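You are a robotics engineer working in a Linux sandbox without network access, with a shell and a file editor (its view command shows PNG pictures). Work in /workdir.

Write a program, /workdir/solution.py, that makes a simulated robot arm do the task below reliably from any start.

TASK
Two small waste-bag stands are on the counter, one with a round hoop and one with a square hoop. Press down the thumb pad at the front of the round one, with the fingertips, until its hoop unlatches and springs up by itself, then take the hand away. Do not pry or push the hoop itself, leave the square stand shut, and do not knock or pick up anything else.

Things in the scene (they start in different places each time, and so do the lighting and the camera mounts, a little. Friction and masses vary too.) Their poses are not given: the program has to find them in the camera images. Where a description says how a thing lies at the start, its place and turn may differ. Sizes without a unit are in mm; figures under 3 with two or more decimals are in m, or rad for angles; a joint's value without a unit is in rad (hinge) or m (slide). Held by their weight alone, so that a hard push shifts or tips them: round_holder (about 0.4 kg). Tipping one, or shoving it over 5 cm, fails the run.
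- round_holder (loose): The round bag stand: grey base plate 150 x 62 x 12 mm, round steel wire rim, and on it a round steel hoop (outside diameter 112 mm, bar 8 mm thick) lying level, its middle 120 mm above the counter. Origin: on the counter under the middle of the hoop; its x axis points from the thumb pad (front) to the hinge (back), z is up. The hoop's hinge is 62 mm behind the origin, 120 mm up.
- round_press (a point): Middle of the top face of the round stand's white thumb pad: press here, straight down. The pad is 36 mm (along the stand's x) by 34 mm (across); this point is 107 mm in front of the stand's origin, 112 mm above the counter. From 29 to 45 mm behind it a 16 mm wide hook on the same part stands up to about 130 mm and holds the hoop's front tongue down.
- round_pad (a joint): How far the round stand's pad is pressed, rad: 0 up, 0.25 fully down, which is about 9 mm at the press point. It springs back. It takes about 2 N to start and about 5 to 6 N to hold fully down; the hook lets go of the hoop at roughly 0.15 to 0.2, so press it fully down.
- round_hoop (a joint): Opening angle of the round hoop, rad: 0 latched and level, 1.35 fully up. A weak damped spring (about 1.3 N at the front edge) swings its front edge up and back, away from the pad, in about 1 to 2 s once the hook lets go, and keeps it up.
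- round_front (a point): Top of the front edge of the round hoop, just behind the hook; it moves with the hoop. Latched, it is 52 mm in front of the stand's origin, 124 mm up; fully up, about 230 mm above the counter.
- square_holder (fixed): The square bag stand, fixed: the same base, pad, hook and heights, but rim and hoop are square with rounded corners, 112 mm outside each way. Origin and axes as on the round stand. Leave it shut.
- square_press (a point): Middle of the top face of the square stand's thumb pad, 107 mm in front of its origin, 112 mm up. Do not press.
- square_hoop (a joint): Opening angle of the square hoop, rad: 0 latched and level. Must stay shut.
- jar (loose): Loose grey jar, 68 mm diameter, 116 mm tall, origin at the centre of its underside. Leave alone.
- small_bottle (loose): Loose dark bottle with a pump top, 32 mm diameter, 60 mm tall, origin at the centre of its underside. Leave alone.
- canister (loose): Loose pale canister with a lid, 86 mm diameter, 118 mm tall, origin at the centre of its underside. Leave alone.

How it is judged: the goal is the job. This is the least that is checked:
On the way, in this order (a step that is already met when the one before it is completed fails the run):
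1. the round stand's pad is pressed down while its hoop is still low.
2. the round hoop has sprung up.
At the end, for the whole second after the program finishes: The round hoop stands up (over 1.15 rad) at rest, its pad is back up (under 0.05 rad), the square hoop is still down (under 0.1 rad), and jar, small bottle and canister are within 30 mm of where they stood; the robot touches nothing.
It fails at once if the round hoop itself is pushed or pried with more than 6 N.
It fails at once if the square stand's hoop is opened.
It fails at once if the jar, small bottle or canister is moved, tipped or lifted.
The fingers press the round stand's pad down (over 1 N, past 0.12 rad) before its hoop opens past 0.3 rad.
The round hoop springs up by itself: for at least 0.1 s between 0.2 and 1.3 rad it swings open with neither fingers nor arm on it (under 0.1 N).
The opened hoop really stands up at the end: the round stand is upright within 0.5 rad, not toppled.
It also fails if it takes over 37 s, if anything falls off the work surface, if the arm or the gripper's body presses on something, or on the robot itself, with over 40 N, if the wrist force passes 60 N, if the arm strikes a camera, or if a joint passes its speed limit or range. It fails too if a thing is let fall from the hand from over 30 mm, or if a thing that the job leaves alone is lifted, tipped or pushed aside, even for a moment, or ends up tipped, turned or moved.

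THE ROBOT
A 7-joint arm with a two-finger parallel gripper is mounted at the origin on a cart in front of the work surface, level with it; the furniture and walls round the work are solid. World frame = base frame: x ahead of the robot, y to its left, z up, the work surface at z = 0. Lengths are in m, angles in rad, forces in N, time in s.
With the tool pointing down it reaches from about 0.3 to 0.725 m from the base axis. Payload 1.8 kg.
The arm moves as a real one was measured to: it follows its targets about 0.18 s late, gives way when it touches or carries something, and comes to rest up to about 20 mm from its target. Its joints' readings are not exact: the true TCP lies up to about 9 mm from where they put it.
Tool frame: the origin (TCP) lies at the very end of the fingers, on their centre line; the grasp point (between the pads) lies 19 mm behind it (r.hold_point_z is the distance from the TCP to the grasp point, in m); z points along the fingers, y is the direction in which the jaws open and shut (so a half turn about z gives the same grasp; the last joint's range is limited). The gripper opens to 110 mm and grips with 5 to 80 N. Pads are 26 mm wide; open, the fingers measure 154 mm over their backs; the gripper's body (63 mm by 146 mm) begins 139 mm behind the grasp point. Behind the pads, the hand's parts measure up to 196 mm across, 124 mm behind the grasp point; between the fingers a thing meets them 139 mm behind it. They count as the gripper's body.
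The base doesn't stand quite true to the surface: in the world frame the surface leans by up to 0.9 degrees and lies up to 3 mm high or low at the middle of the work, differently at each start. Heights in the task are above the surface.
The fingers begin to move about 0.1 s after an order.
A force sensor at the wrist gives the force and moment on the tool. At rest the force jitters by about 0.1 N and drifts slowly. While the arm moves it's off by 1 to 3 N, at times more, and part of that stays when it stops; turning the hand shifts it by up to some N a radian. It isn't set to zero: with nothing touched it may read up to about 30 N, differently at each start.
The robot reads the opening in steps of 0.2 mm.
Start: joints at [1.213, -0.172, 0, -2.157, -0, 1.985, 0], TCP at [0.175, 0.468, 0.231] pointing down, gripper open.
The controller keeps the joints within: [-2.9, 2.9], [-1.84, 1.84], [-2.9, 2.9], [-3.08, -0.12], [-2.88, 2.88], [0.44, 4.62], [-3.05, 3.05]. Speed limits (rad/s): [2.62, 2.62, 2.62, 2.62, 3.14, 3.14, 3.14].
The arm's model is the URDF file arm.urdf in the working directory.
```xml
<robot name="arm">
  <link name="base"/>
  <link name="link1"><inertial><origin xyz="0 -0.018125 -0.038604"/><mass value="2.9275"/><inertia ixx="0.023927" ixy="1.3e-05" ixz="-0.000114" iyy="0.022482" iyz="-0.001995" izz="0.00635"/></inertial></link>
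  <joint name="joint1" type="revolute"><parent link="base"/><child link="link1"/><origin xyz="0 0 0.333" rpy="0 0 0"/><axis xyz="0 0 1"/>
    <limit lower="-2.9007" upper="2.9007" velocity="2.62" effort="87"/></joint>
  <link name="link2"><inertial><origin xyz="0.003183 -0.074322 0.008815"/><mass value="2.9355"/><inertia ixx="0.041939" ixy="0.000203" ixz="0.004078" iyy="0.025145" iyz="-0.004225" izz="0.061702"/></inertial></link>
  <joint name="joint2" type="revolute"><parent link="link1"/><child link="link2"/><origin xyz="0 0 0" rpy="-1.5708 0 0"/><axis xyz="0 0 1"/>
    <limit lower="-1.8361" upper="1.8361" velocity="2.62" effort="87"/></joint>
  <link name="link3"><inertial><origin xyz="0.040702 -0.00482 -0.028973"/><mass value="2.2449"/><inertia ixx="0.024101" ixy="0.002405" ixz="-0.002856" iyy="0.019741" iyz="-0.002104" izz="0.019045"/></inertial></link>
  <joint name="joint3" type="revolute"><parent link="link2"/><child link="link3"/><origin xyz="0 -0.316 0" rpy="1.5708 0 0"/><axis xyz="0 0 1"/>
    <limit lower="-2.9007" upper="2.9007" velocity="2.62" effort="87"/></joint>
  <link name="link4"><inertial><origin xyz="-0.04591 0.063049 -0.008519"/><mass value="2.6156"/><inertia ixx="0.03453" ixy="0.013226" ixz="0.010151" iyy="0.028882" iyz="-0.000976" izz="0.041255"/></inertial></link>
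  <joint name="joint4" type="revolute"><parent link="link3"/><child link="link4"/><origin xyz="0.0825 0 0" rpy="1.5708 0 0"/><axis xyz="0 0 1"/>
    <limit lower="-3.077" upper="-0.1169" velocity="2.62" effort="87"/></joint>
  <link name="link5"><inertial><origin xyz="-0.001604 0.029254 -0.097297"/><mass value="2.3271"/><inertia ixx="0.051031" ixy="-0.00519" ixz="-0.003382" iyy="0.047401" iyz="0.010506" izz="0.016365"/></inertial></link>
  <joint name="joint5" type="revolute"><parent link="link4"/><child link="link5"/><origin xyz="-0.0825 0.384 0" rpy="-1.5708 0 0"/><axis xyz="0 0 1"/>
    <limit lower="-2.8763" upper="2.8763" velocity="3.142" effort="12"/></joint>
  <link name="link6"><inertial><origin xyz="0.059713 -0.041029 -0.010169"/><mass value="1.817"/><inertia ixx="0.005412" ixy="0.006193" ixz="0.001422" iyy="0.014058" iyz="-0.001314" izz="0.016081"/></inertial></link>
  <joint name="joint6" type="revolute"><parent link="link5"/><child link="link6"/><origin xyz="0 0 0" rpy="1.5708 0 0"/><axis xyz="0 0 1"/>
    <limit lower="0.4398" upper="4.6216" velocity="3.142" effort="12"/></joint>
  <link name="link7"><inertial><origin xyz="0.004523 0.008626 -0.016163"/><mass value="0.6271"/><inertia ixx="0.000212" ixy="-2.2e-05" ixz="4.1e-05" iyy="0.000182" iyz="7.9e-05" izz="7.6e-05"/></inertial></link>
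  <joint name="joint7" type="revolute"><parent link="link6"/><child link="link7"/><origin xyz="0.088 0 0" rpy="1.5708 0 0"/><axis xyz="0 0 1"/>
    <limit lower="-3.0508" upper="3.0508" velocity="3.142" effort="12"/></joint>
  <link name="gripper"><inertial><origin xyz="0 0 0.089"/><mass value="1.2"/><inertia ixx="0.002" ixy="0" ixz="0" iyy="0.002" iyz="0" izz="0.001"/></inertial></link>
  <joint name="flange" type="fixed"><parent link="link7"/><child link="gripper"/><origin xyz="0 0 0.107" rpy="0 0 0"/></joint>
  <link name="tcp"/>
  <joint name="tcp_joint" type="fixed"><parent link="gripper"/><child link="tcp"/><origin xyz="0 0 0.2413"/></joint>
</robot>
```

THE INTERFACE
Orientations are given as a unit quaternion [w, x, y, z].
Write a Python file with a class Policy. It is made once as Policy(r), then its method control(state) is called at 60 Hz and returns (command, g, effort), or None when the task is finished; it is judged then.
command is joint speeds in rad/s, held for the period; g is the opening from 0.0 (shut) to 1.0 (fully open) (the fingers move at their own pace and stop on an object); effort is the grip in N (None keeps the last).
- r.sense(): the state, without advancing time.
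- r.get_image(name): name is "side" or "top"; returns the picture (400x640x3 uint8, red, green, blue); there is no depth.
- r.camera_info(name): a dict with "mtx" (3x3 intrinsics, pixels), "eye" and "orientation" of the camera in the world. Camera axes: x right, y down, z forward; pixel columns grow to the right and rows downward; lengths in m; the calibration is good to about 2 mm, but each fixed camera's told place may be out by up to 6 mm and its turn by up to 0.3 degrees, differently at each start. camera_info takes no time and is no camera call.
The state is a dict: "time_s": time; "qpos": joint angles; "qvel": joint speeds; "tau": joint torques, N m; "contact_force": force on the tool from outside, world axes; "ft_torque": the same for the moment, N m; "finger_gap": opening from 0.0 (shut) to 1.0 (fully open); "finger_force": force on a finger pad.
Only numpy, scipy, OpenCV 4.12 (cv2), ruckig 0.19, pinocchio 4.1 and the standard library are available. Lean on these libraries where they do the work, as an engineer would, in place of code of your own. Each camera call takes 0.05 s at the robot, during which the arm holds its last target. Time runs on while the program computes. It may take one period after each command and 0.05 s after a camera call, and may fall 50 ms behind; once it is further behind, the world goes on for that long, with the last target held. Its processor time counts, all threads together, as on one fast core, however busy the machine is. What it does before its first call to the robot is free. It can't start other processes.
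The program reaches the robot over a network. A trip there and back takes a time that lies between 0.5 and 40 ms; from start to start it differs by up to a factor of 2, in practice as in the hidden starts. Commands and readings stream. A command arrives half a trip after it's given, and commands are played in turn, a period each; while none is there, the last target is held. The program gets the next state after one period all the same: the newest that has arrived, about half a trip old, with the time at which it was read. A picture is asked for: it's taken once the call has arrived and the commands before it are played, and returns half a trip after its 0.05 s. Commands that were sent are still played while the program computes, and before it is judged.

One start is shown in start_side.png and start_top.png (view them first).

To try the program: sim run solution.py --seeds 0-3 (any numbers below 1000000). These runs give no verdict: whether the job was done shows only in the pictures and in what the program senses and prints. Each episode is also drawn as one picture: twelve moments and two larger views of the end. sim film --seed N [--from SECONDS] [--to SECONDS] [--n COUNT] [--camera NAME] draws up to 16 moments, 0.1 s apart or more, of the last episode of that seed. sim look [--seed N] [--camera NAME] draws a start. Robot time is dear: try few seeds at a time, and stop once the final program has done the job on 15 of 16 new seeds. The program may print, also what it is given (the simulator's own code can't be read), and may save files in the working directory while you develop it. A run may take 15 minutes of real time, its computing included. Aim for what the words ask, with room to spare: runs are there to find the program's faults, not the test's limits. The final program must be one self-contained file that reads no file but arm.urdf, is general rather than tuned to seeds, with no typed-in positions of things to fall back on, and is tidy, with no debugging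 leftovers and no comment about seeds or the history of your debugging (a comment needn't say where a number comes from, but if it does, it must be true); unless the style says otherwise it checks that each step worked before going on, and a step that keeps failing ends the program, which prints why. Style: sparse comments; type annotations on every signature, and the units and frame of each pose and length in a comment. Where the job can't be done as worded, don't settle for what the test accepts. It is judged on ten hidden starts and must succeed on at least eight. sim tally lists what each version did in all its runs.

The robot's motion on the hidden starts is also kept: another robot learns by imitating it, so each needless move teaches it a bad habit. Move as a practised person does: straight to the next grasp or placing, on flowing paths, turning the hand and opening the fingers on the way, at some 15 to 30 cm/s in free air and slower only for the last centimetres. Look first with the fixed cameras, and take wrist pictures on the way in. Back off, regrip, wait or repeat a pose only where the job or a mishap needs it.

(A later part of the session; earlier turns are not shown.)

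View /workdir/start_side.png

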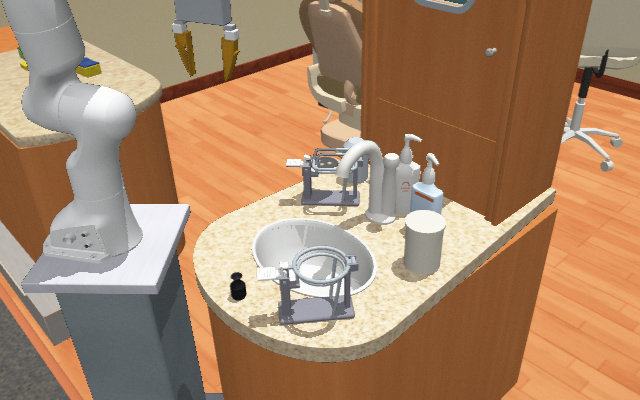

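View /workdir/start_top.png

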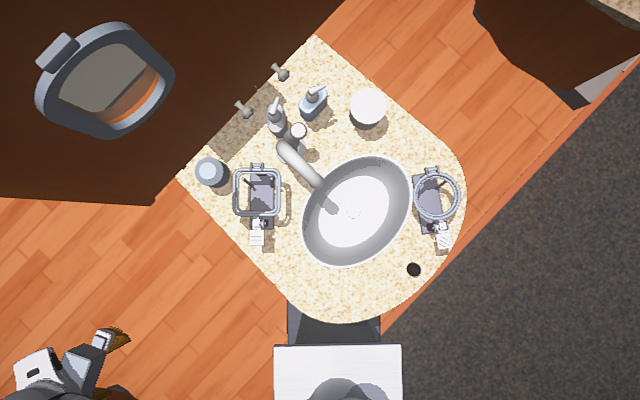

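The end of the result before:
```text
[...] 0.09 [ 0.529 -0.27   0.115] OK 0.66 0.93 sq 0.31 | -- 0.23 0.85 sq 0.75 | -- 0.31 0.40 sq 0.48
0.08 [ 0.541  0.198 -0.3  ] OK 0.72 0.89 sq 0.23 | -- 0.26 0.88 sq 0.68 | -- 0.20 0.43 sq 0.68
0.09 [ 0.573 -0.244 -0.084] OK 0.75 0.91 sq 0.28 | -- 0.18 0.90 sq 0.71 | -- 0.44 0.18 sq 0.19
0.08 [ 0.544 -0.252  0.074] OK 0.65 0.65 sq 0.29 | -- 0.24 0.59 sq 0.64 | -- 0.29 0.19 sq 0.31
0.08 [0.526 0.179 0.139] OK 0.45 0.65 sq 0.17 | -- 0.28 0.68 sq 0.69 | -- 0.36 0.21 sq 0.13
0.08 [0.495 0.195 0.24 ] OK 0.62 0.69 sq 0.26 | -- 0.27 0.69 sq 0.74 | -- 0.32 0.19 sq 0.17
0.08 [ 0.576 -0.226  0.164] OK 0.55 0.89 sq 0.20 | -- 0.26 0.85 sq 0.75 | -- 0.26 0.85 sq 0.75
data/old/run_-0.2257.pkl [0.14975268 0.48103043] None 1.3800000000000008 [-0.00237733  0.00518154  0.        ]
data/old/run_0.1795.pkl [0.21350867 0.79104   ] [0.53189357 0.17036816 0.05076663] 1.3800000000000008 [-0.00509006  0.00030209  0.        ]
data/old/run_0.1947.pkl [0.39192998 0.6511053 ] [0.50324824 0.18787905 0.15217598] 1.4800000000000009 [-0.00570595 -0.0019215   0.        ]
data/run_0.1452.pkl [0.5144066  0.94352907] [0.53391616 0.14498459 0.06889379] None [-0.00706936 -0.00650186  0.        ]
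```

```bash
cd /workdir; sim run solution.py --seeds 100; sim run solution.py --seeds 300-307
```

```text
seed 100: ran (7.87 s)
  peaks (forces smoothed over 0.04 s; joint_speed as a share of its limit): {'wrist_N': 7.65, 'joint_speed': 0.31}
  printed:
    Press: 0.010 m deep with 6.4 N.
    The round hoop stands up, at about 1.4 rad.
seed 100 drawn, picture: /workdir/pics/film_26_100.png
1 run
seed 300: ran (9.22 s, 0.05 s of it while the program computed)
  peaks (forces smoothed over 0.04 s; joint_speed as a share of its limit): {'wrist_N': 7.43, 'joint_speed': 0.31}
  printed:
    Press: 0.011 m deep with 6.3 N.
    The round hoop stands up, at about 1.4 rad.
seed 301: ran (9.4 s, 0.06 s of it while the program computed)
  peaks (forces smoothed over 0.04 s; joint_speed as a share of its limit): {'wrist_N': 7.79, 'joint_speed': 0.29}
  printed:
    Press: 0.011 m deep with 6.2 N.
    The round hoop stands up, at about 1.4 rad.
seed 302: ran (9.13 s, 0.06 s of it while the program computed)
  peaks (forces smoothed over 0.04 s; joint_speed as a share of its limit): {'wrist_N': 7.86, 'joint_speed': 0.32}
  printed:
    Press: 0.010 m deep with 6.2 N.
    The round hoop stands up, at about 1.4 rad.
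seed 303: ran (9.13 s)
  peaks (forces smoothed over 0.04 s; joint_speed as a share of its limit): {'wrist_N': 7.72, 'joint_speed': 0.29}
  printed:
    Press: 0.009 m deep with 6.2 N.
    The round hoop stands up, at about 1.4 rad.
seed 304: ran (7.57 s)
  peaks (forces smoothed over 0.04 s; joint_speed as a share of its limit): {'wrist_N': 8.1, 'joint_speed': 0.31}
  printed:
    Press: 0.011 m deep with 6.2 N.
    The round hoop stands up, at about 1.4 rad.
seed 305: ran (9.67 s, 0.05 s of it while the program computed)
  peaks (forces smoothed over 0.04 s; joint_speed as a share of its limit): {'wrist_N': 7.69, 'joint_speed': 0.29}
  printed:
    Press: 0.010 m deep with 6.1 N.
    The round hoop stands up, at about 1.3 rad.
seed 306: ran (9.63 s, 0.06 s of it while the program computed)
  peaks (forces smoothed over 0.04 s; joint_speed as a share of its limit): {'wrist_N': 7.41, 'joint_speed': 0.3}
  printed:
    Press: 0.011 m deep with 6.1 N.
    The round hoop stands up, at about 1.3 rad.
seed 307: ran (7.51 s)
  peaks (forces smoothed over 0.04 s; joint_speed as a share of its limit): {'wrist_N': 7.97, 'joint_speed': 0.29}
  printed:
    Press: 0.010 m deep with 6.1 N.
    The round hoop stands up, at about 1.4 rad.
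seed 300 drawn, picture: /workdir/pics/film_34_300.png
seed 301 drawn, picture: /workdir/pics/film_34_301.png
seed 302 drawn, picture: /workdir/pics/film_34_302.png
seed 303 drawn, picture: /workdir/pics/film_34_303.png
seed 304 drawn, picture: /workdir/pics/film_34_304.png
seed 305 drawn, picture: /workdir/pics/film_34_305.png
seed 306 drawn, picture: /workdir/pics/film_34_306.png
seed 307 drawn, picture: /workdir/pics/film_34_307.png
8 run
```

```bash
cd /workdir; sim run solution.py --seeds 308-315 | grep -v drawn; python3 - <<'E'
import cv2,glob,numpy as np
F=[glob.glob(f'pics/film_*_{s}.png')[0] for s in range(300,316)]
T=[]
for f in F:
    im=cv2.imread(f); T.append(np.hstack([im[740:1060,110:490],im[740:1060,760:1100]]))
for k in (0,1): cv2.imwrite(f'pics/end{k}.png',np.vstack([np.hstack(T[i:i+2]) for i in range(8*k,8*k+8,2)]))
E
sim film --seed 303 --from 4.8 --to 7.8 --n 16 --camera side; sim tally; cat solution.py
```

View /workdir/pics/end0.png

View /workdir/pics/end1.png

```text
seed 308: ran (9.48 s, 0.06 s of it while the program computed)
  peaks (forces smoothed over 0.04 s; joint_speed as a share of its limit): {'wrist_N': 8.37, 'joint_speed': 0.29}
  printed:
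    Press: 0.011 m deep with 6.3 N.
    The round hoop stands up, at about 1.4 rad.
seed 309: ran (8.09 s, 0.07 s of it while the program computed)
  peaks (forces smoothed over 0.04 s; joint_speed as a share of its limit): {'wrist_N': 7.62, 'joint_speed': 0.26}
  printed:
    Press: 0.010 m deep with 6.4 N.
    The round hoop stands up, at about 1.4 rad.
seed 310: ran (7.85 s)
  peaks (forces smoothed over 0.04 s; joint_speed as a share of its limit): {'wrist_N': 7.83, 'joint_speed': 0.32}
  printed:
    Press: 0.011 m deep with 6.3 N.
    The round hoop stands up, at about 1.5 rad.
seed 311: ran (7.76 s, 0.06 s of it while the program computed)
  peaks (forces smoothed over 0.04 s; joint_speed as a share of its limit): {'wrist_N': 8.67, 'joint_speed': 0.31}
  printed:
    Press: 0.010 m deep with 6.3 N.
    The round hoop stands up, at about 1.4 rad.
seed 312: ran (9.17 s)
  peaks (forces smoothed over 0.04 s; joint_speed as a share of its limit): {'wrist_N': 7.85, 'joint_speed': 0.28}
  printed:
    Press: 0.009 m deep with 6.1 N.
    The round hoop stands up, at about 1.4 rad.
seed 313: ran (9.34 s)
  peaks (forces smoothed over 0.04 s; joint_speed as a share of its limit): {'wrist_N': 7.59, 'joint_speed': 0.29}
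  printed:
    Press: 0.010 m deep with 6.0 N.
    The round hoop stands up, at about 1.4 rad.
seed 314: ran (9.32 s, 0.06 s of it while the program computed)
  peaks (forces smoothed over 0.04 s; joint_speed as a share of its limit): {'wrist_N': 8.18, 'joint_speed': 0.33}
  printed:
    Press: 0.011 m deep with 6.5 N.
    The round hoop stands up, at about 1.4 rad.
seed 315: ran (7.57 s, 0.06 s of it while the program computed)
  peaks (forces smoothed over 0.04 s; joint_speed as a share of its limit): {'wrist_N': 8.05, 'joint_speed': 0.31}
  printed:
    Press: 0.010 m deep with 6.0 N.
    The round hoop stands up, at about 1.4 rad.
8 run
picture: /workdir/pics/part_0_303.png
version 1, dev/capture.py: 8 runs, on seeds 0-7; peak wrist force 0 N, highest fall 0 mm, largest shift of a thing to be left alone 0 mm
version 2, dev/exp1.py: 2 runs, on seeds 1-2; peak wrist force 8 N, highest fall 0 mm, largest shift of a thing to be left alone 0 mm
version 3, dev/logged.py: 3 runs, on seeds 0-2; peak wrist force 9 N, highest fall 0 mm, largest shift of a thing to be left alone 0 mm
version 4, dev/weak.py: 1 runs, on seeds 5; peak wrist force 8 N, highest fall 0 mm, largest shift of a thing to be left alone 0 mm
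version 5, dev/logged.py: 2 runs, on seeds 6-7; peak wrist force 8 N, highest fall 0 mm, largest shift of a thing to be left alone 0 mm
version 6, solution.py: 8 runs, on seeds 100-107; peak wrist force 8 N, highest fall 0 mm, largest shift of a thing to be left alone 0 mm
version 7, dev/logged.py: 1 runs, on seeds 100; peak wrist force 2 N, highest fall 0 mm, largest shift of a thing to be left alone 0 mm
version 8, solution.py as it stands: 17 runs, on seeds 100,300-315; peak wrist force 9 N, highest fall 0 mm, largest shift of a thing to be left alone 0 mm
"""Open the round bag stand by pressing its thumb pad with the shut fingertips.

Lengths are in m, angles in rad, forces in N, times in s. The world frame is the robot's base
frame. A stand pose is (x, y, yaw) in the world. The stand frame has its origin on the counter
under the middle of the hoop, x from the pad to the hinge, z up.
"""
from collections.abc import Generator
from typing import Any

import cv2
import numpy as np
import pinocchio as pin
from ruckig import InputParameter, Ruckig, Trajectory
from scipy.interpolate import BPoly
from scipy.optimize import minimize
from scipy.spatial.transform import Rotation

Array = np.ndarray
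Maps = tuple[Array, Array]
Steps = Generator[Array, None, Any]

DT = 1 / 60
UP = np.array([0.0, 0.0, 1.0])

# The stands: m, stand frame.
PRESS = np.array([-0.107, 0.0, 0.112])
PAD_HALF = np.array([0.018, 0.017])
HINGE = np.array([0.062, 0.0, 0.120])
HOOP_RADIUS = 0.056
HOOP_BAR = 0.008
SQUARE_CORNER = 0.020
HOOP_UP = 1.25  # rad; a hoop seen above this counts as standing

# The hand.
TIP_EDGE = np.array([0.0115, 0.0, 0.0])  # m, tool frame: the fingertips' edge nearest the hook
TIP_HALF_WIDTH = 0.003  # m, of that edge
TIP_SLOPE = 0.6  # of the shut fingers' flanks in the top picture
LEAN = 0.28  # rad, away from the hoop
GRIP = 30.0  # N
ARM_LAG = 0.2  # s
JOINT_SPEED = 2.0  # rad/s
TRAVEL_SPEED = 0.27  # m/s
ENTRY_SPEED = 0.06  # m/s, at the standoff
PRESS_SPEED = 0.02  # m/s

# The press: m, stand frame; heights are of the TCP above the pad.
CLEAR = PRESS + [-0.055, 0.0, 0.085]  # where the TCP withdraws to
STANDOFF = 0.05
TOUCH_RANGE = (-0.03, 0.022)  # heights at which the pad may be met
MAX_STROKE = 0.016
TOUCH_FORCE = 1.5  # N
PRESS_FORCES = (6.0, 7.5, 9.0)  # N, one for each attempt


class StepFailed(Exception):
    """A step could not be done; the message says why."""


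class Camera:
    """A fixed pinhole camera; its eye is in m, world frame."""

    def __init__(self, info: dict[str, Array]) -> None:
        self.mtx = np.asarray(info["mtx"])
        self.eye = np.asarray(info["eye"])
        self.rot = Rotation.from_quat(info["orientation"], scalar_first=True).as_matrix()

    def sample(self, image: Array, points: Array) -> Array:
        """Image values at a list or a grid of points (m, world frame)."""
        ray = (points - self.eye) @ self.rot @ self.mtx.T
        pixels = (ray[..., :2] / ray[..., 2:]).astype(np.float32)
        if pixels.ndim == 3:
            return cv2.remap(image, pixels, None, cv2.INTER_LINEAR)
        return cv2.remap(image, pixels[None], None, cv2.INTER_LINEAR)[0]


def heading(yaw: float) -> Array:
    """Rotation from the stand frame to the world, for a yaw in rad."""
    return pin.exp3(yaw * UP)


def to_world(pose: Array, points: Array) -> Array:
    """Points (m) from the frame of a stand at pose to the world."""
    return points @ heading(pose[2]).T + [pose[0], pose[1], 0.0]


def level_grid(xs: Array, ys: Array, z: float) -> Array:
    """Grid of points at height z (m, in the frame of the arguments)."""
    return np.stack(np.meshgrid(xs, ys, [z], indexing="ij"), -1)[:, :, 0]


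def colour_maps(image: Array) -> Maps:
    """How grey and how white each pixel is, 0 to 1; counter and floor are warm-coloured."""
    red, _, blue = cv2.split(image.astype(np.float32))
    grey = np.clip(1 - (red - blue) / (red + blue + 20) / 0.14, 0, 1)
    return grey, grey * blue / 255


def hoop_outline(corner: float, inset: float) -> Array:
    """Points inset from the outer edge of a level hoop with this corner radius (m, stand frame)."""
    angle = np.radians(np.r_[20:166:4, 195:341:4])
    straight = HOOP_RADIUS - corner
    ring = HOOP_RADIUS * np.c_[np.cos(angle), np.sin(angle)]
    core = np.clip(ring * (1 + 0.3 * straight / HOOP_RADIUS), -straight, straight)
    normal = (ring - core) / np.linalg.norm(ring - core, axis=1, keepdims=True)
    return np.c_[core + normal * (corner - inset), np.full(len(angle), HINGE[2])]


def pad_outline(inset: float) -> Array:
    """Points inset from the pad's front and side edges (m, stand frame)."""
    along = np.linspace(-0.75, 0.75, 8)
    half_x, half_y = PAD_HALF
    sides = [(a * half_x, side * (half_y - inset), 0.0) for a in along for side in (-1, 1)]
    front = [(inset - half_x, a * half_y, 0.0) for a in along]
    return PRESS + np.array(sides + front)


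class StandModel:
    """A shut stand, scored by the contrast across the edges of its hoop and of its pad."""

    def __init__(self, corner: float, reach: float = 0.003) -> None:
        """corner is the hoop's corner radius; the picture is read reach to each side of an edge (m)."""
        self.hoop = hoop_outline(corner, reach), hoop_outline(corner, -reach)
        self.pad = pad_outline(reach), pad_outline(-reach)

    def contrast(self, camera: Camera, maps: Maps, pose: Array) -> Array:
        return np.array([
            camera.sample(image, to_world(pose, inner)).mean() - camera.sample(image, to_world(pose, outer)).mean()
            for image, (inner, outer) in zip(maps, (self.hoop, self.pad))])

    def fit(self, camera: Camera, maps: Maps, guess: Array) -> tuple[Array, Array]:
        """The best stand pose with its pad near that of the guess, and its hoop and pad contrasts."""
        def cost(pose: Array) -> float:
            return -self.contrast(camera, maps, pose).sum()

        pad = to_world(guess, PRESS)
        swung = [np.r_[(pad - heading(yaw) @ PRESS)[:2], yaw] for yaw in guess[2] + np.linspace(-0.45, 0.45, 31)]
        start = min(swung, key=cost)
        simplex = start + np.vstack([np.zeros(3), np.diag([0.003, 0.003, 0.04])])
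        pose = minimize(cost, start, method="Nelder-Mead",
                        options={"initial_simplex": simplex, "xatol": 3e-4, "fatol": 1e-3}).x
        return pose, self.contrast(camera, maps, pose)


def stand_guesses(camera: Camera, maps: Maps, count: int = 3) -> list[Array]:
    """The likeliest poses of a round stand, from a coarse search over the space ahead of the arm."""
    cell, margin = 0.004, 35  # m, cells
    xs, ys = np.arange(0.1, 0.95, cell), np.arange(-0.65, 0.65, cell)  # m, world frame
    grid = level_grid(xs, ys, HINGE[2])
    grey, white = (camera.sample(cv2.GaussianBlur(image, (0, 0), 0.7), grid) for image in maps)
    rows, cols = len(xs) - 2 * margin, len(ys) - 2 * margin

    def response(view: Array, edges: tuple[Array, Array], yaw: float) -> Array:
        total = np.zeros((rows, cols), np.float32)
        for sign, points in zip((1, -1), edges):
            for i, j, _ in np.rint(points @ heading(yaw).T / cell).astype(int) + margin:
                total += sign * view[i:i + rows, j:j + cols]
        return np.maximum(total, 0)

    model = StandModel(HOOP_RADIUS, reach=0.005)
    yaws = np.radians(np.arange(-180, 180, 5))
    pads = np.array([response(white, model.pad, yaw) for yaw in yaws])
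    score = response(grey, model.hoop, 0.0) * pads.max(axis=0)
    guesses = []
    for _ in range(count):
        i, j = np.unravel_index(score.argmax(), score.shape)
        guesses.append(np.array([xs[i + margin], ys[j + margin], yaws[pads[:, i, j].argmax()]]))
        cv2.circle(score, (int(j), int(i)), 6, 0, -1)
    return guesses


def find_shut_round_stand(camera: Camera, image: Array, near: Array | None = None) -> Array | None:
    """Pose of the round stand with its hoop down, searched near a given pose or everywhere."""
    maps = colour_maps(image)
    round_model, square_model = StandModel(HOOP_RADIUS), StandModel(SQUARE_CORNER)
    guesses = stand_guesses(camera, maps) if near is None else [near]
    fits = [round_model.fit(camera, maps, guess) for guess in guesses]
    for pose, (hoop, pad) in sorted(fits, key=lambda fit: -fit[1].prod()):
        if hoop > 0.2 and pad > 0.3 and hoop > square_model.fit(camera, maps, pose)[1][0]:
            return pose
    return None


def fingertip_offset(camera: Camera, image: Array, tool: pin.SE3, yaw: float) -> Array | None:
    """Where the fingertips are seen, less where the tool pose puts them (m, level, world frame)."""
    cell, half = 0.0005, 24  # m; cells from the template's middle to its border
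    span = np.arange(-0.034, 0.034, cell)  # m, along the stand's axes
    grid = tool.act(TIP_EDGE) + level_grid(span, span, 0.0) @ heading(yaw).T
    red, green, blue = cv2.split(camera.sample(image.astype(np.float32), grid))
    # The fingers are more saturated than the counter and yellower than the floor, even in glare.
    chroma = np.maximum(red - blue, 1)
    ochre = chroma / (red + 20) * np.clip(((green - blue) / chroma - 0.35) / 0.15, 0, 1)
    along, across = cell * np.mgrid[-half:half + 1, -half:half + 1]
    wedge = along < -TIP_SLOPE * np.maximum(np.abs(across) - TIP_HALF_WIDTH, 0)
    template = cv2.GaussianBlur(wedge.astype(np.float32), (0, 0), 2)
    strength = cv2.matchTemplate(ochre, template, cv2.TM_CCOEFF)
    likeness = cv2.matchTemplate(ochre, template, cv2.TM_CCOEFF_NORMED)
    i, j = np.unravel_index((strength * np.abs(likeness)).argmax(), strength.shape)
    if likeness[i, j] < 0.9 or not (0 < i < len(likeness) - 1 and 0 < j < len(likeness) - 1):
        return None
    return heading(yaw) @ np.array([span[i + half], span[j + half], 0.0])


def raised_hoop_angle(camera: Camera, before: Array, after: Array, pose: Array) -> float | None:
    """Opening angle (rad) of the round hoop, found as a new thin grey arc; None if there is none."""
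    change = np.clip(np.linalg.norm(after.astype(np.float32) - before, axis=2) / 50, 0, 1)
    new_grey = change * colour_maps(after)[0]
    bar = hoop_outline(HOOP_RADIUS, HOOP_BAR / 2) - HINGE
    angles = np.arange(0.5, 1.6, 0.02)
    scores = [camera.sample(new_grey, to_world(pose, HINGE + bar @ pin.exp3(np.array([0, a, 0])).T)).mean()
              for a in angles]
    return float(angles[np.argmax(scores)]) if max(scores) > 0.45 else None


def pressing_attitude(camera: Camera, pose: Array) -> Array:
    """Tool rotation in the world: leaning off the hoop, with the fingertips in the camera's sight."""
    sight = heading(pose[2]).T @ (camera.eye - to_world(pose, PRESS))
    back = np.tan(LEAN) + max(0.0, -sight[0] / sight[2])
    z_axis = np.array([back, -sight[1] / sight[2], -1.0])
    y_axis = np.cross(z_axis, [1.0, 0.0, 0.0])
    axes = np.column_stack([np.cross(y_axis, z_axis), y_axis, z_axis])
    return heading(pose[2]) @ (axes / np.linalg.norm(axes, axis=0))


def path_timing(length: float, end_speed: float) -> Array:
    """Distance (m) along a path at each period, from rest to end_speed (m/s)."""
    limits = InputParameter(1)
    limits.current_position, limits.target_position = [0.0], [length]
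    limits.target_velocity = [end_speed]
    limits.max_velocity, limits.max_acceleration, limits.max_jerk = [TRAVEL_SPEED], [0.6], [4.0]
    trajectory = Trajectory(1)
    Ruckig(1).calculate(limits, trajectory)
    times = np.linspace(0, trajectory.duration, int(trajectory.duration / DT) + 2)[1:]
    return np.array([trajectory.at_time(t)[0][0] for t in times])


class Arm:
    """Kinematics, and the joint target that the commands sent so far add up to."""

    def __init__(self) -> None:
        self.model = pin.buildModelFromUrdf("arm.urdf")
        self.data = self.model.createData()
        self.tcp = self.model.getFrameId("tcp")
        self.target = np.zeros(7)  # rad

    def tool(self, joints: Array) -> pin.SE3:
        """Tool pose (m, world frame) at these joint angles."""
        pin.framesForwardKinematics(self.model, self.data, joints)
        return self.data.oMf[self.tcp].copy()

    def step_to(self, position: Array, rotation: Array) -> Array:
        """Joint speeds that take the target to a nearby tool pose (m, world frame) in one period."""
        joints = self.target.copy()
        for _ in range(2):
            tool = self.tool(joints)
            jacobian = pin.computeFrameJacobian(self.model, self.data, joints, self.tcp, pin.LOCAL_WORLD_ALIGNED)
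            error = np.r_[position - tool.translation, pin.log3(rotation @ tool.rotation.T)]
            elbow_up = -0.02 * joints[2] * np.eye(7)[2]
            joints += elbow_up + np.linalg.lstsq(jacobian, error - jacobian @ elbow_up, rcond=1e-3)[0]
        joints = np.clip(joints, self.model.lowerPositionLimit + 0.05, self.model.upperPositionLimit - 0.05)
        speeds = (joints - self.target) / DT
        speeds /= max(1.0, np.abs(speeds).max() / JOINT_SPEED)
        self.target = self.target + speeds * DT
        return speeds


class Policy:
    def __init__(self, r: Any) -> None:
        cv2.setNumThreads(1)
        self.arm = Arm()
        self.r = r
        self.camera = Camera(r.camera_info("top"))
        self.state: dict[str, Any] = {}
        self.steps = self.open_stand()

    def control(self, state: dict[str, Any]) -> tuple[Array, float, float] | None:
        self.state = state
        try:
            return next(self.steps), 0.0, GRIP
        except StopIteration:
            return None
        except StepFailed as failure:
            print(f"Stopped: {failure}")
            return None

    def open_stand(self) -> Steps:
        self.arm.target = np.array(self.state["qpos"], dtype=float)
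        before, pose = self.locate_stand()
        for force in PRESS_FORCES:
            rotation = pressing_attitude(self.camera, pose)
            yield from self.approach(pose, rotation)
            outcome = yield from self.press(pose, rotation, force)
            print(f"Press: {outcome}.")
            yield from self.withdraw(pose, rotation)
            still_shut = yield from self.watch_hoop(before, pose)
            if still_shut is None:
                return
            print("The hoop is still shut.")
            pose = still_shut
        raise StepFailed(f"the hoop did not unlatch in {len(PRESS_FORCES)} attempts.")

    def locate_stand(self) -> tuple[Array, Array]:
        """A top picture and the pose of the round stand in it."""
        for _ in range(3):
            image = self.r.get_image("top")
            pose = find_shut_round_stand(self.camera, image)
            if pose is not None:
                return image, pose
        raise StepFailed("no round stand was found in the top pictures.")

    def follow(self, points: list[Array], rotation: Array, end_speed: float) -> Steps:
        """Run along the Bezier curve from the TCP's target through these control points (m, world)."""
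        start = self.arm.tool(self.arm.target)
        curve = BPoly(np.array([start.translation, *points])[:, None], [0, 1])
        knots = np.linspace(0, 1, 400)
        arc = np.r_[0, np.linalg.norm(np.diff(curve(knots), axis=0), axis=1).cumsum()]
        turn = pin.log3(rotation @ start.rotation.T)
        distances = path_timing(arc[-1], end_speed)
        shares = np.minimum(np.linspace(0, 1.1, len(distances)), 1)
        for position, share in zip(curve(np.interp(distances, arc, knots)), shares):
            yield self.arm.step_to(position, pin.exp3(turn * share ** 2 * (3 - 2 * share)) @ start.rotation)

    def approach(self, pose: Array, rotation: Array) -> Steps:
        """Sweep over to the standoff above the pad, and arrive there moving straight down."""
        standoff = to_world(pose, PRESS) + STANDOFF * UP
        start = self.arm.tool(self.arm.target).translation
        drop = max(start[2] - standoff[2], 0.03)
        yield from self.follow([standoff + drop * UP, standoff + 0.5 * drop * UP, standoff], rotation, ENTRY_SPEED)

    def see_fingertips(self, yaw: float) -> Array | None:
        """The fingertips' offset (m, world frame) in a new top picture."""
        image = self.r.get_image("top")
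        joints = (self.state["qpos"] + self.r.sense()["qpos"]) / 2
        return fingertip_offset(self.camera, image, self.arm.tool(joints), yaw)

    def press(self, pose: Array, rotation: Array, force: float) -> Steps:
        """Go down onto the pad, centring on it on the way, until it bottoms; returns what happened."""
        aim = to_world(pose, PRESS)  # m, world frame, as are goal, expected, drift, trim and tcp
        goal = self.arm.tool(self.arm.target).translation
        expected = self.arm.tool(self.state["qpos"]).translation
        drift, trim = np.zeros(3), np.zeros(3)
        looks = [STANDOFF + 0.005, STANDOFF - 0.005, STANDOFF - 0.015]  # heights, m
        offset = touch_height = None
        readings: list[float] = []
        unloaded = 0.0
        while True:
            tcp = self.arm.tool(self.state["qpos"]).translation
            height = tcp[2] - aim[2]
            readings.append(self.state["contact_force"][2])
            if offset is None and looks and height < looks[0]:
                offset = self.see_fingertips(pose[2])
                looks.pop(0)
                if offset is not None:
                    aim -= offset
                elif not looks:
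                    print("The fingertips were not seen; going by the joint readings alone.")

            if height > TOUCH_RANGE[1]:
                unloaded = np.median(readings[-20:])
            load = np.mean(readings[-4:]) - unloaded
            if touch_height is None and height < TOUCH_RANGE[1] and load > TOUCH_FORCE:
                touch_height = height
            elif load < TOUCH_FORCE / 3:
                touch_height = None
            if touch_height is None:
                if height < TOUCH_RANGE[0]:
                    return "the fingertips missed the pad"
                goal[:2] += (aim - goal)[:2] * DT / 0.1
                expected += (goal - expected) * DT / ARM_LAG
                # Joint friction leaves the arm beside its target; a PI loop trims that away.
                error = (expected - tcp) * [1, 1, 0]
                drift = np.clip(drift + 2.0 * DT * error, -0.02, 0.02)
                trim += (drift + 0.5 * error - trim) * DT / 0.1
            elif load > force or touch_height - height > MAX_STROKE:
                return f"{touch_height - height:.3f} m deep with {load:.1f} N"
            if tcp[2] - goal[2] > 0.04:
                return "the hand was held up on its way down"

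            goal[2] -= DT * np.interp(goal[2] - aim[2], [TOUCH_RANGE[1], STANDOFF], [PRESS_SPEED, ENTRY_SPEED])
            yield self.arm.step_to(goal + trim, rotation)

    def withdraw(self, pose: Array, rotation: Array) -> Steps:
        """Lift off the pad and draw back from the hoop."""
        start = self.arm.tool(self.arm.target).translation
        clear = to_world(pose, CLEAR)
        lift = 0.6 * (clear[2] - start[2])
        yield from self.follow([start - lift * rotation[:, 2], clear], rotation, 0.0)

    def watch_hoop(self, before: Array, pose: Array) -> Steps:
        """Wait until the hoop stands still, up (returns None) or shut (returns the stand's pose)."""
        previous = None
        for _ in range(12):
            yield from np.zeros((round(0.25 / DT), 7))
            image = self.r.get_image("top")
            angle = raised_hoop_angle(self.camera, before, image, pose)
            if angle is None:
                still_shut = find_shut_round_stand(self.camera, image, near=pose)
                if still_shut is not None:
                    return still_shut
            elif previous is not None and angle > HOOP_UP and abs(angle - previous) < 0.03:
                print(f"The round hoop stands up, at about {angle:.1f} rad.")
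                return None
            previous = angle
        raise StepFailed("the hoop is no longer seen shut, but it is not seen standing up either.")
```

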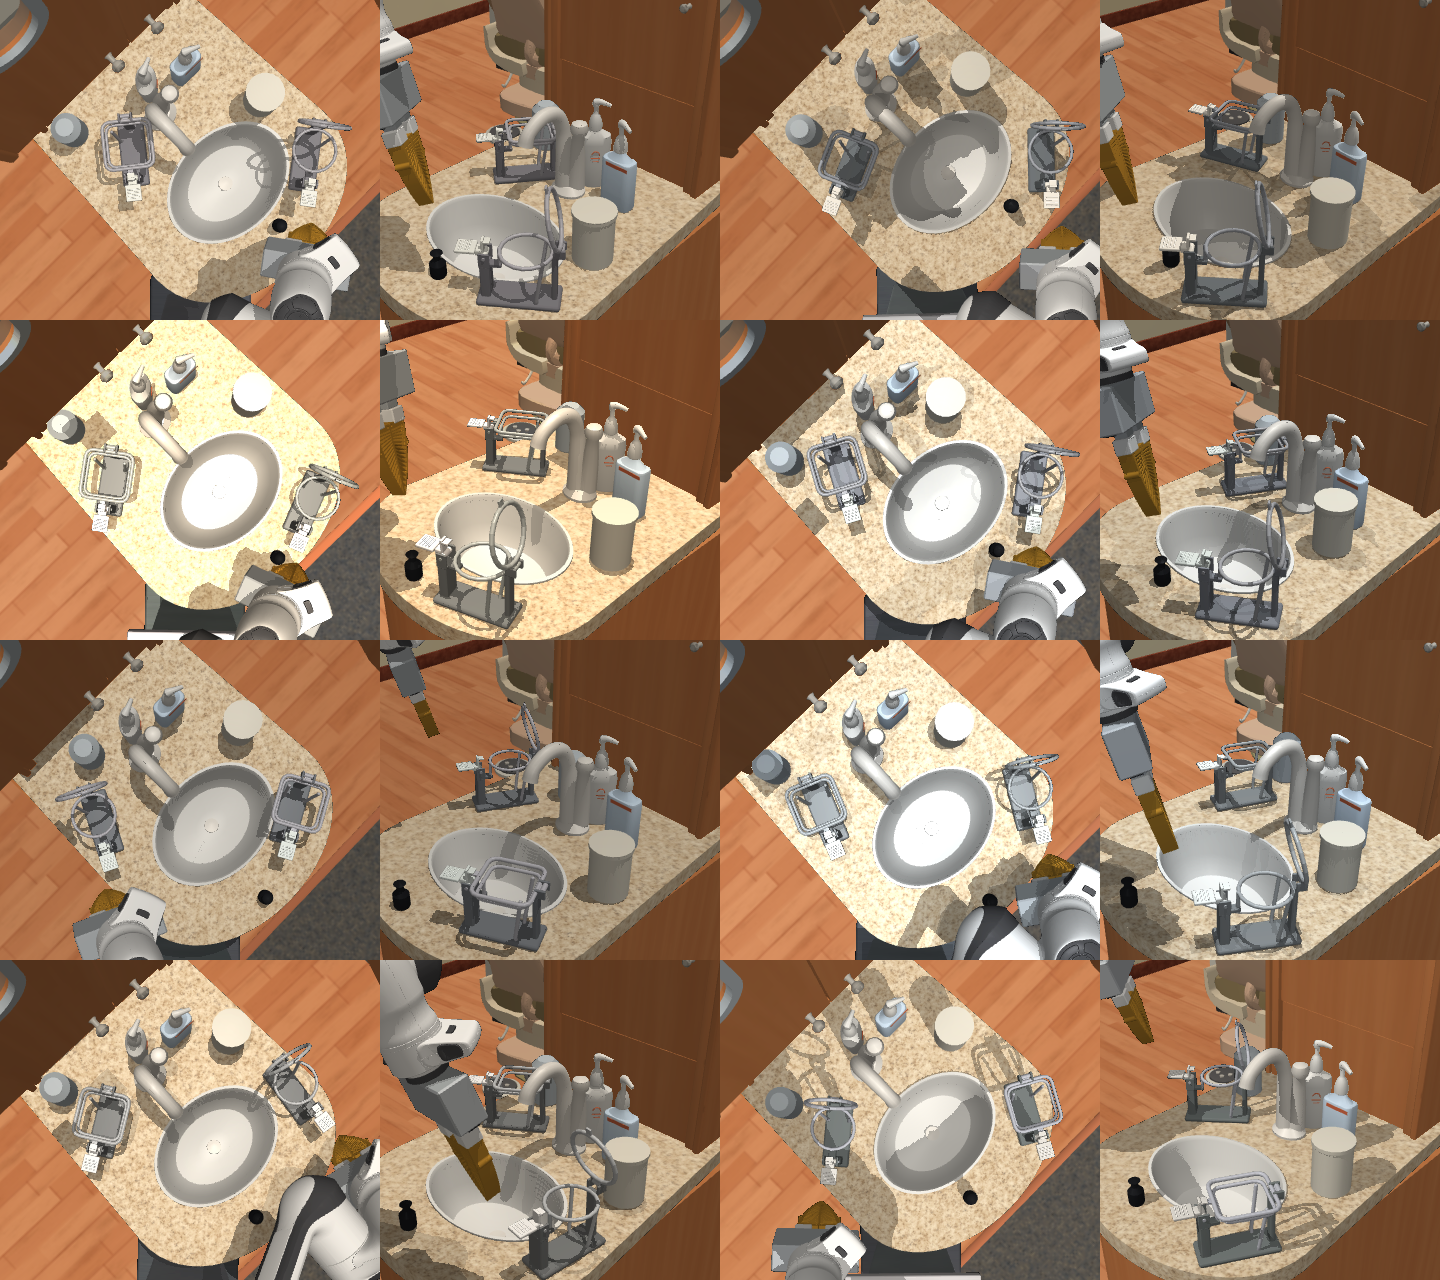

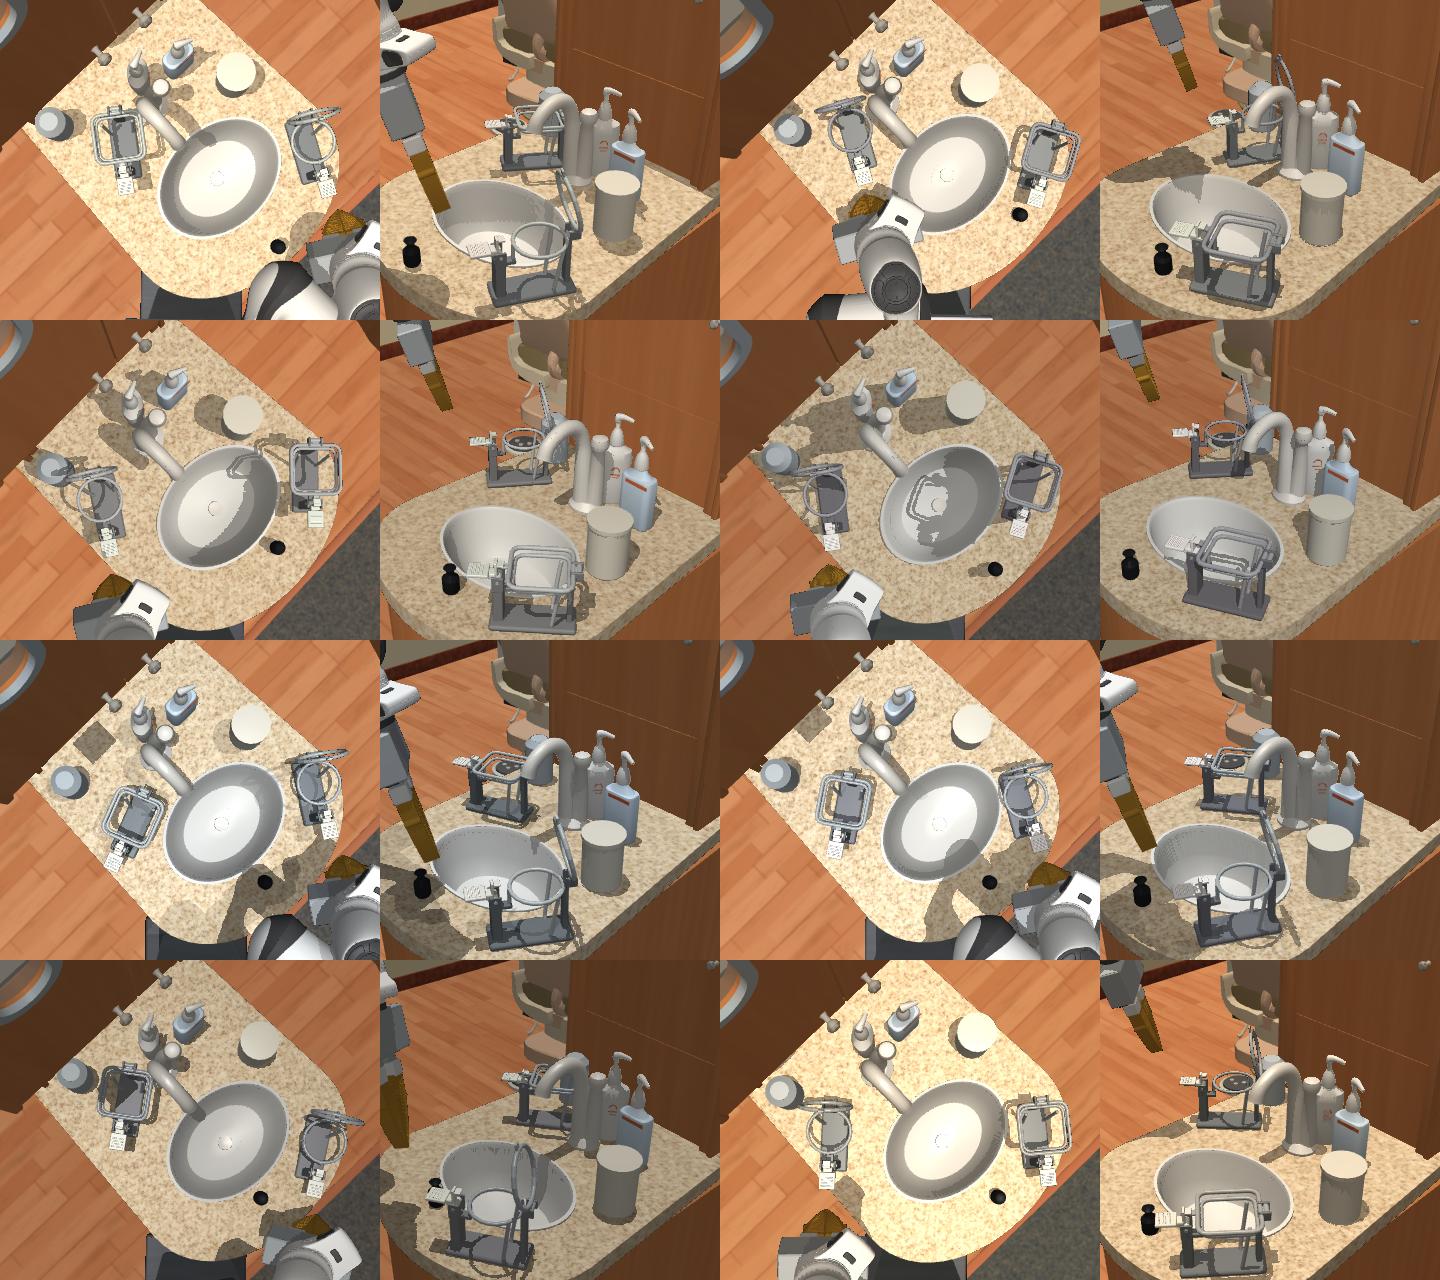

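View /workdir/pics/part_0_303.png

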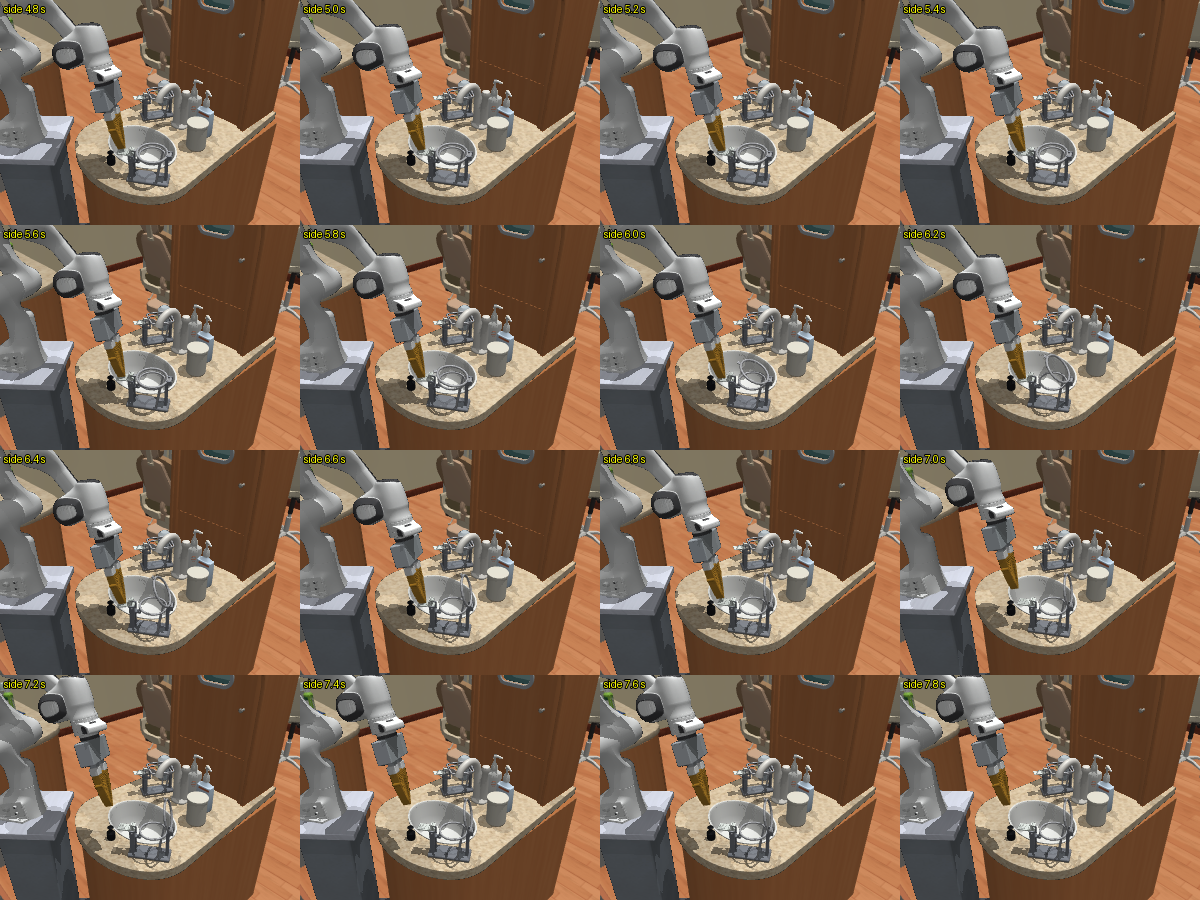

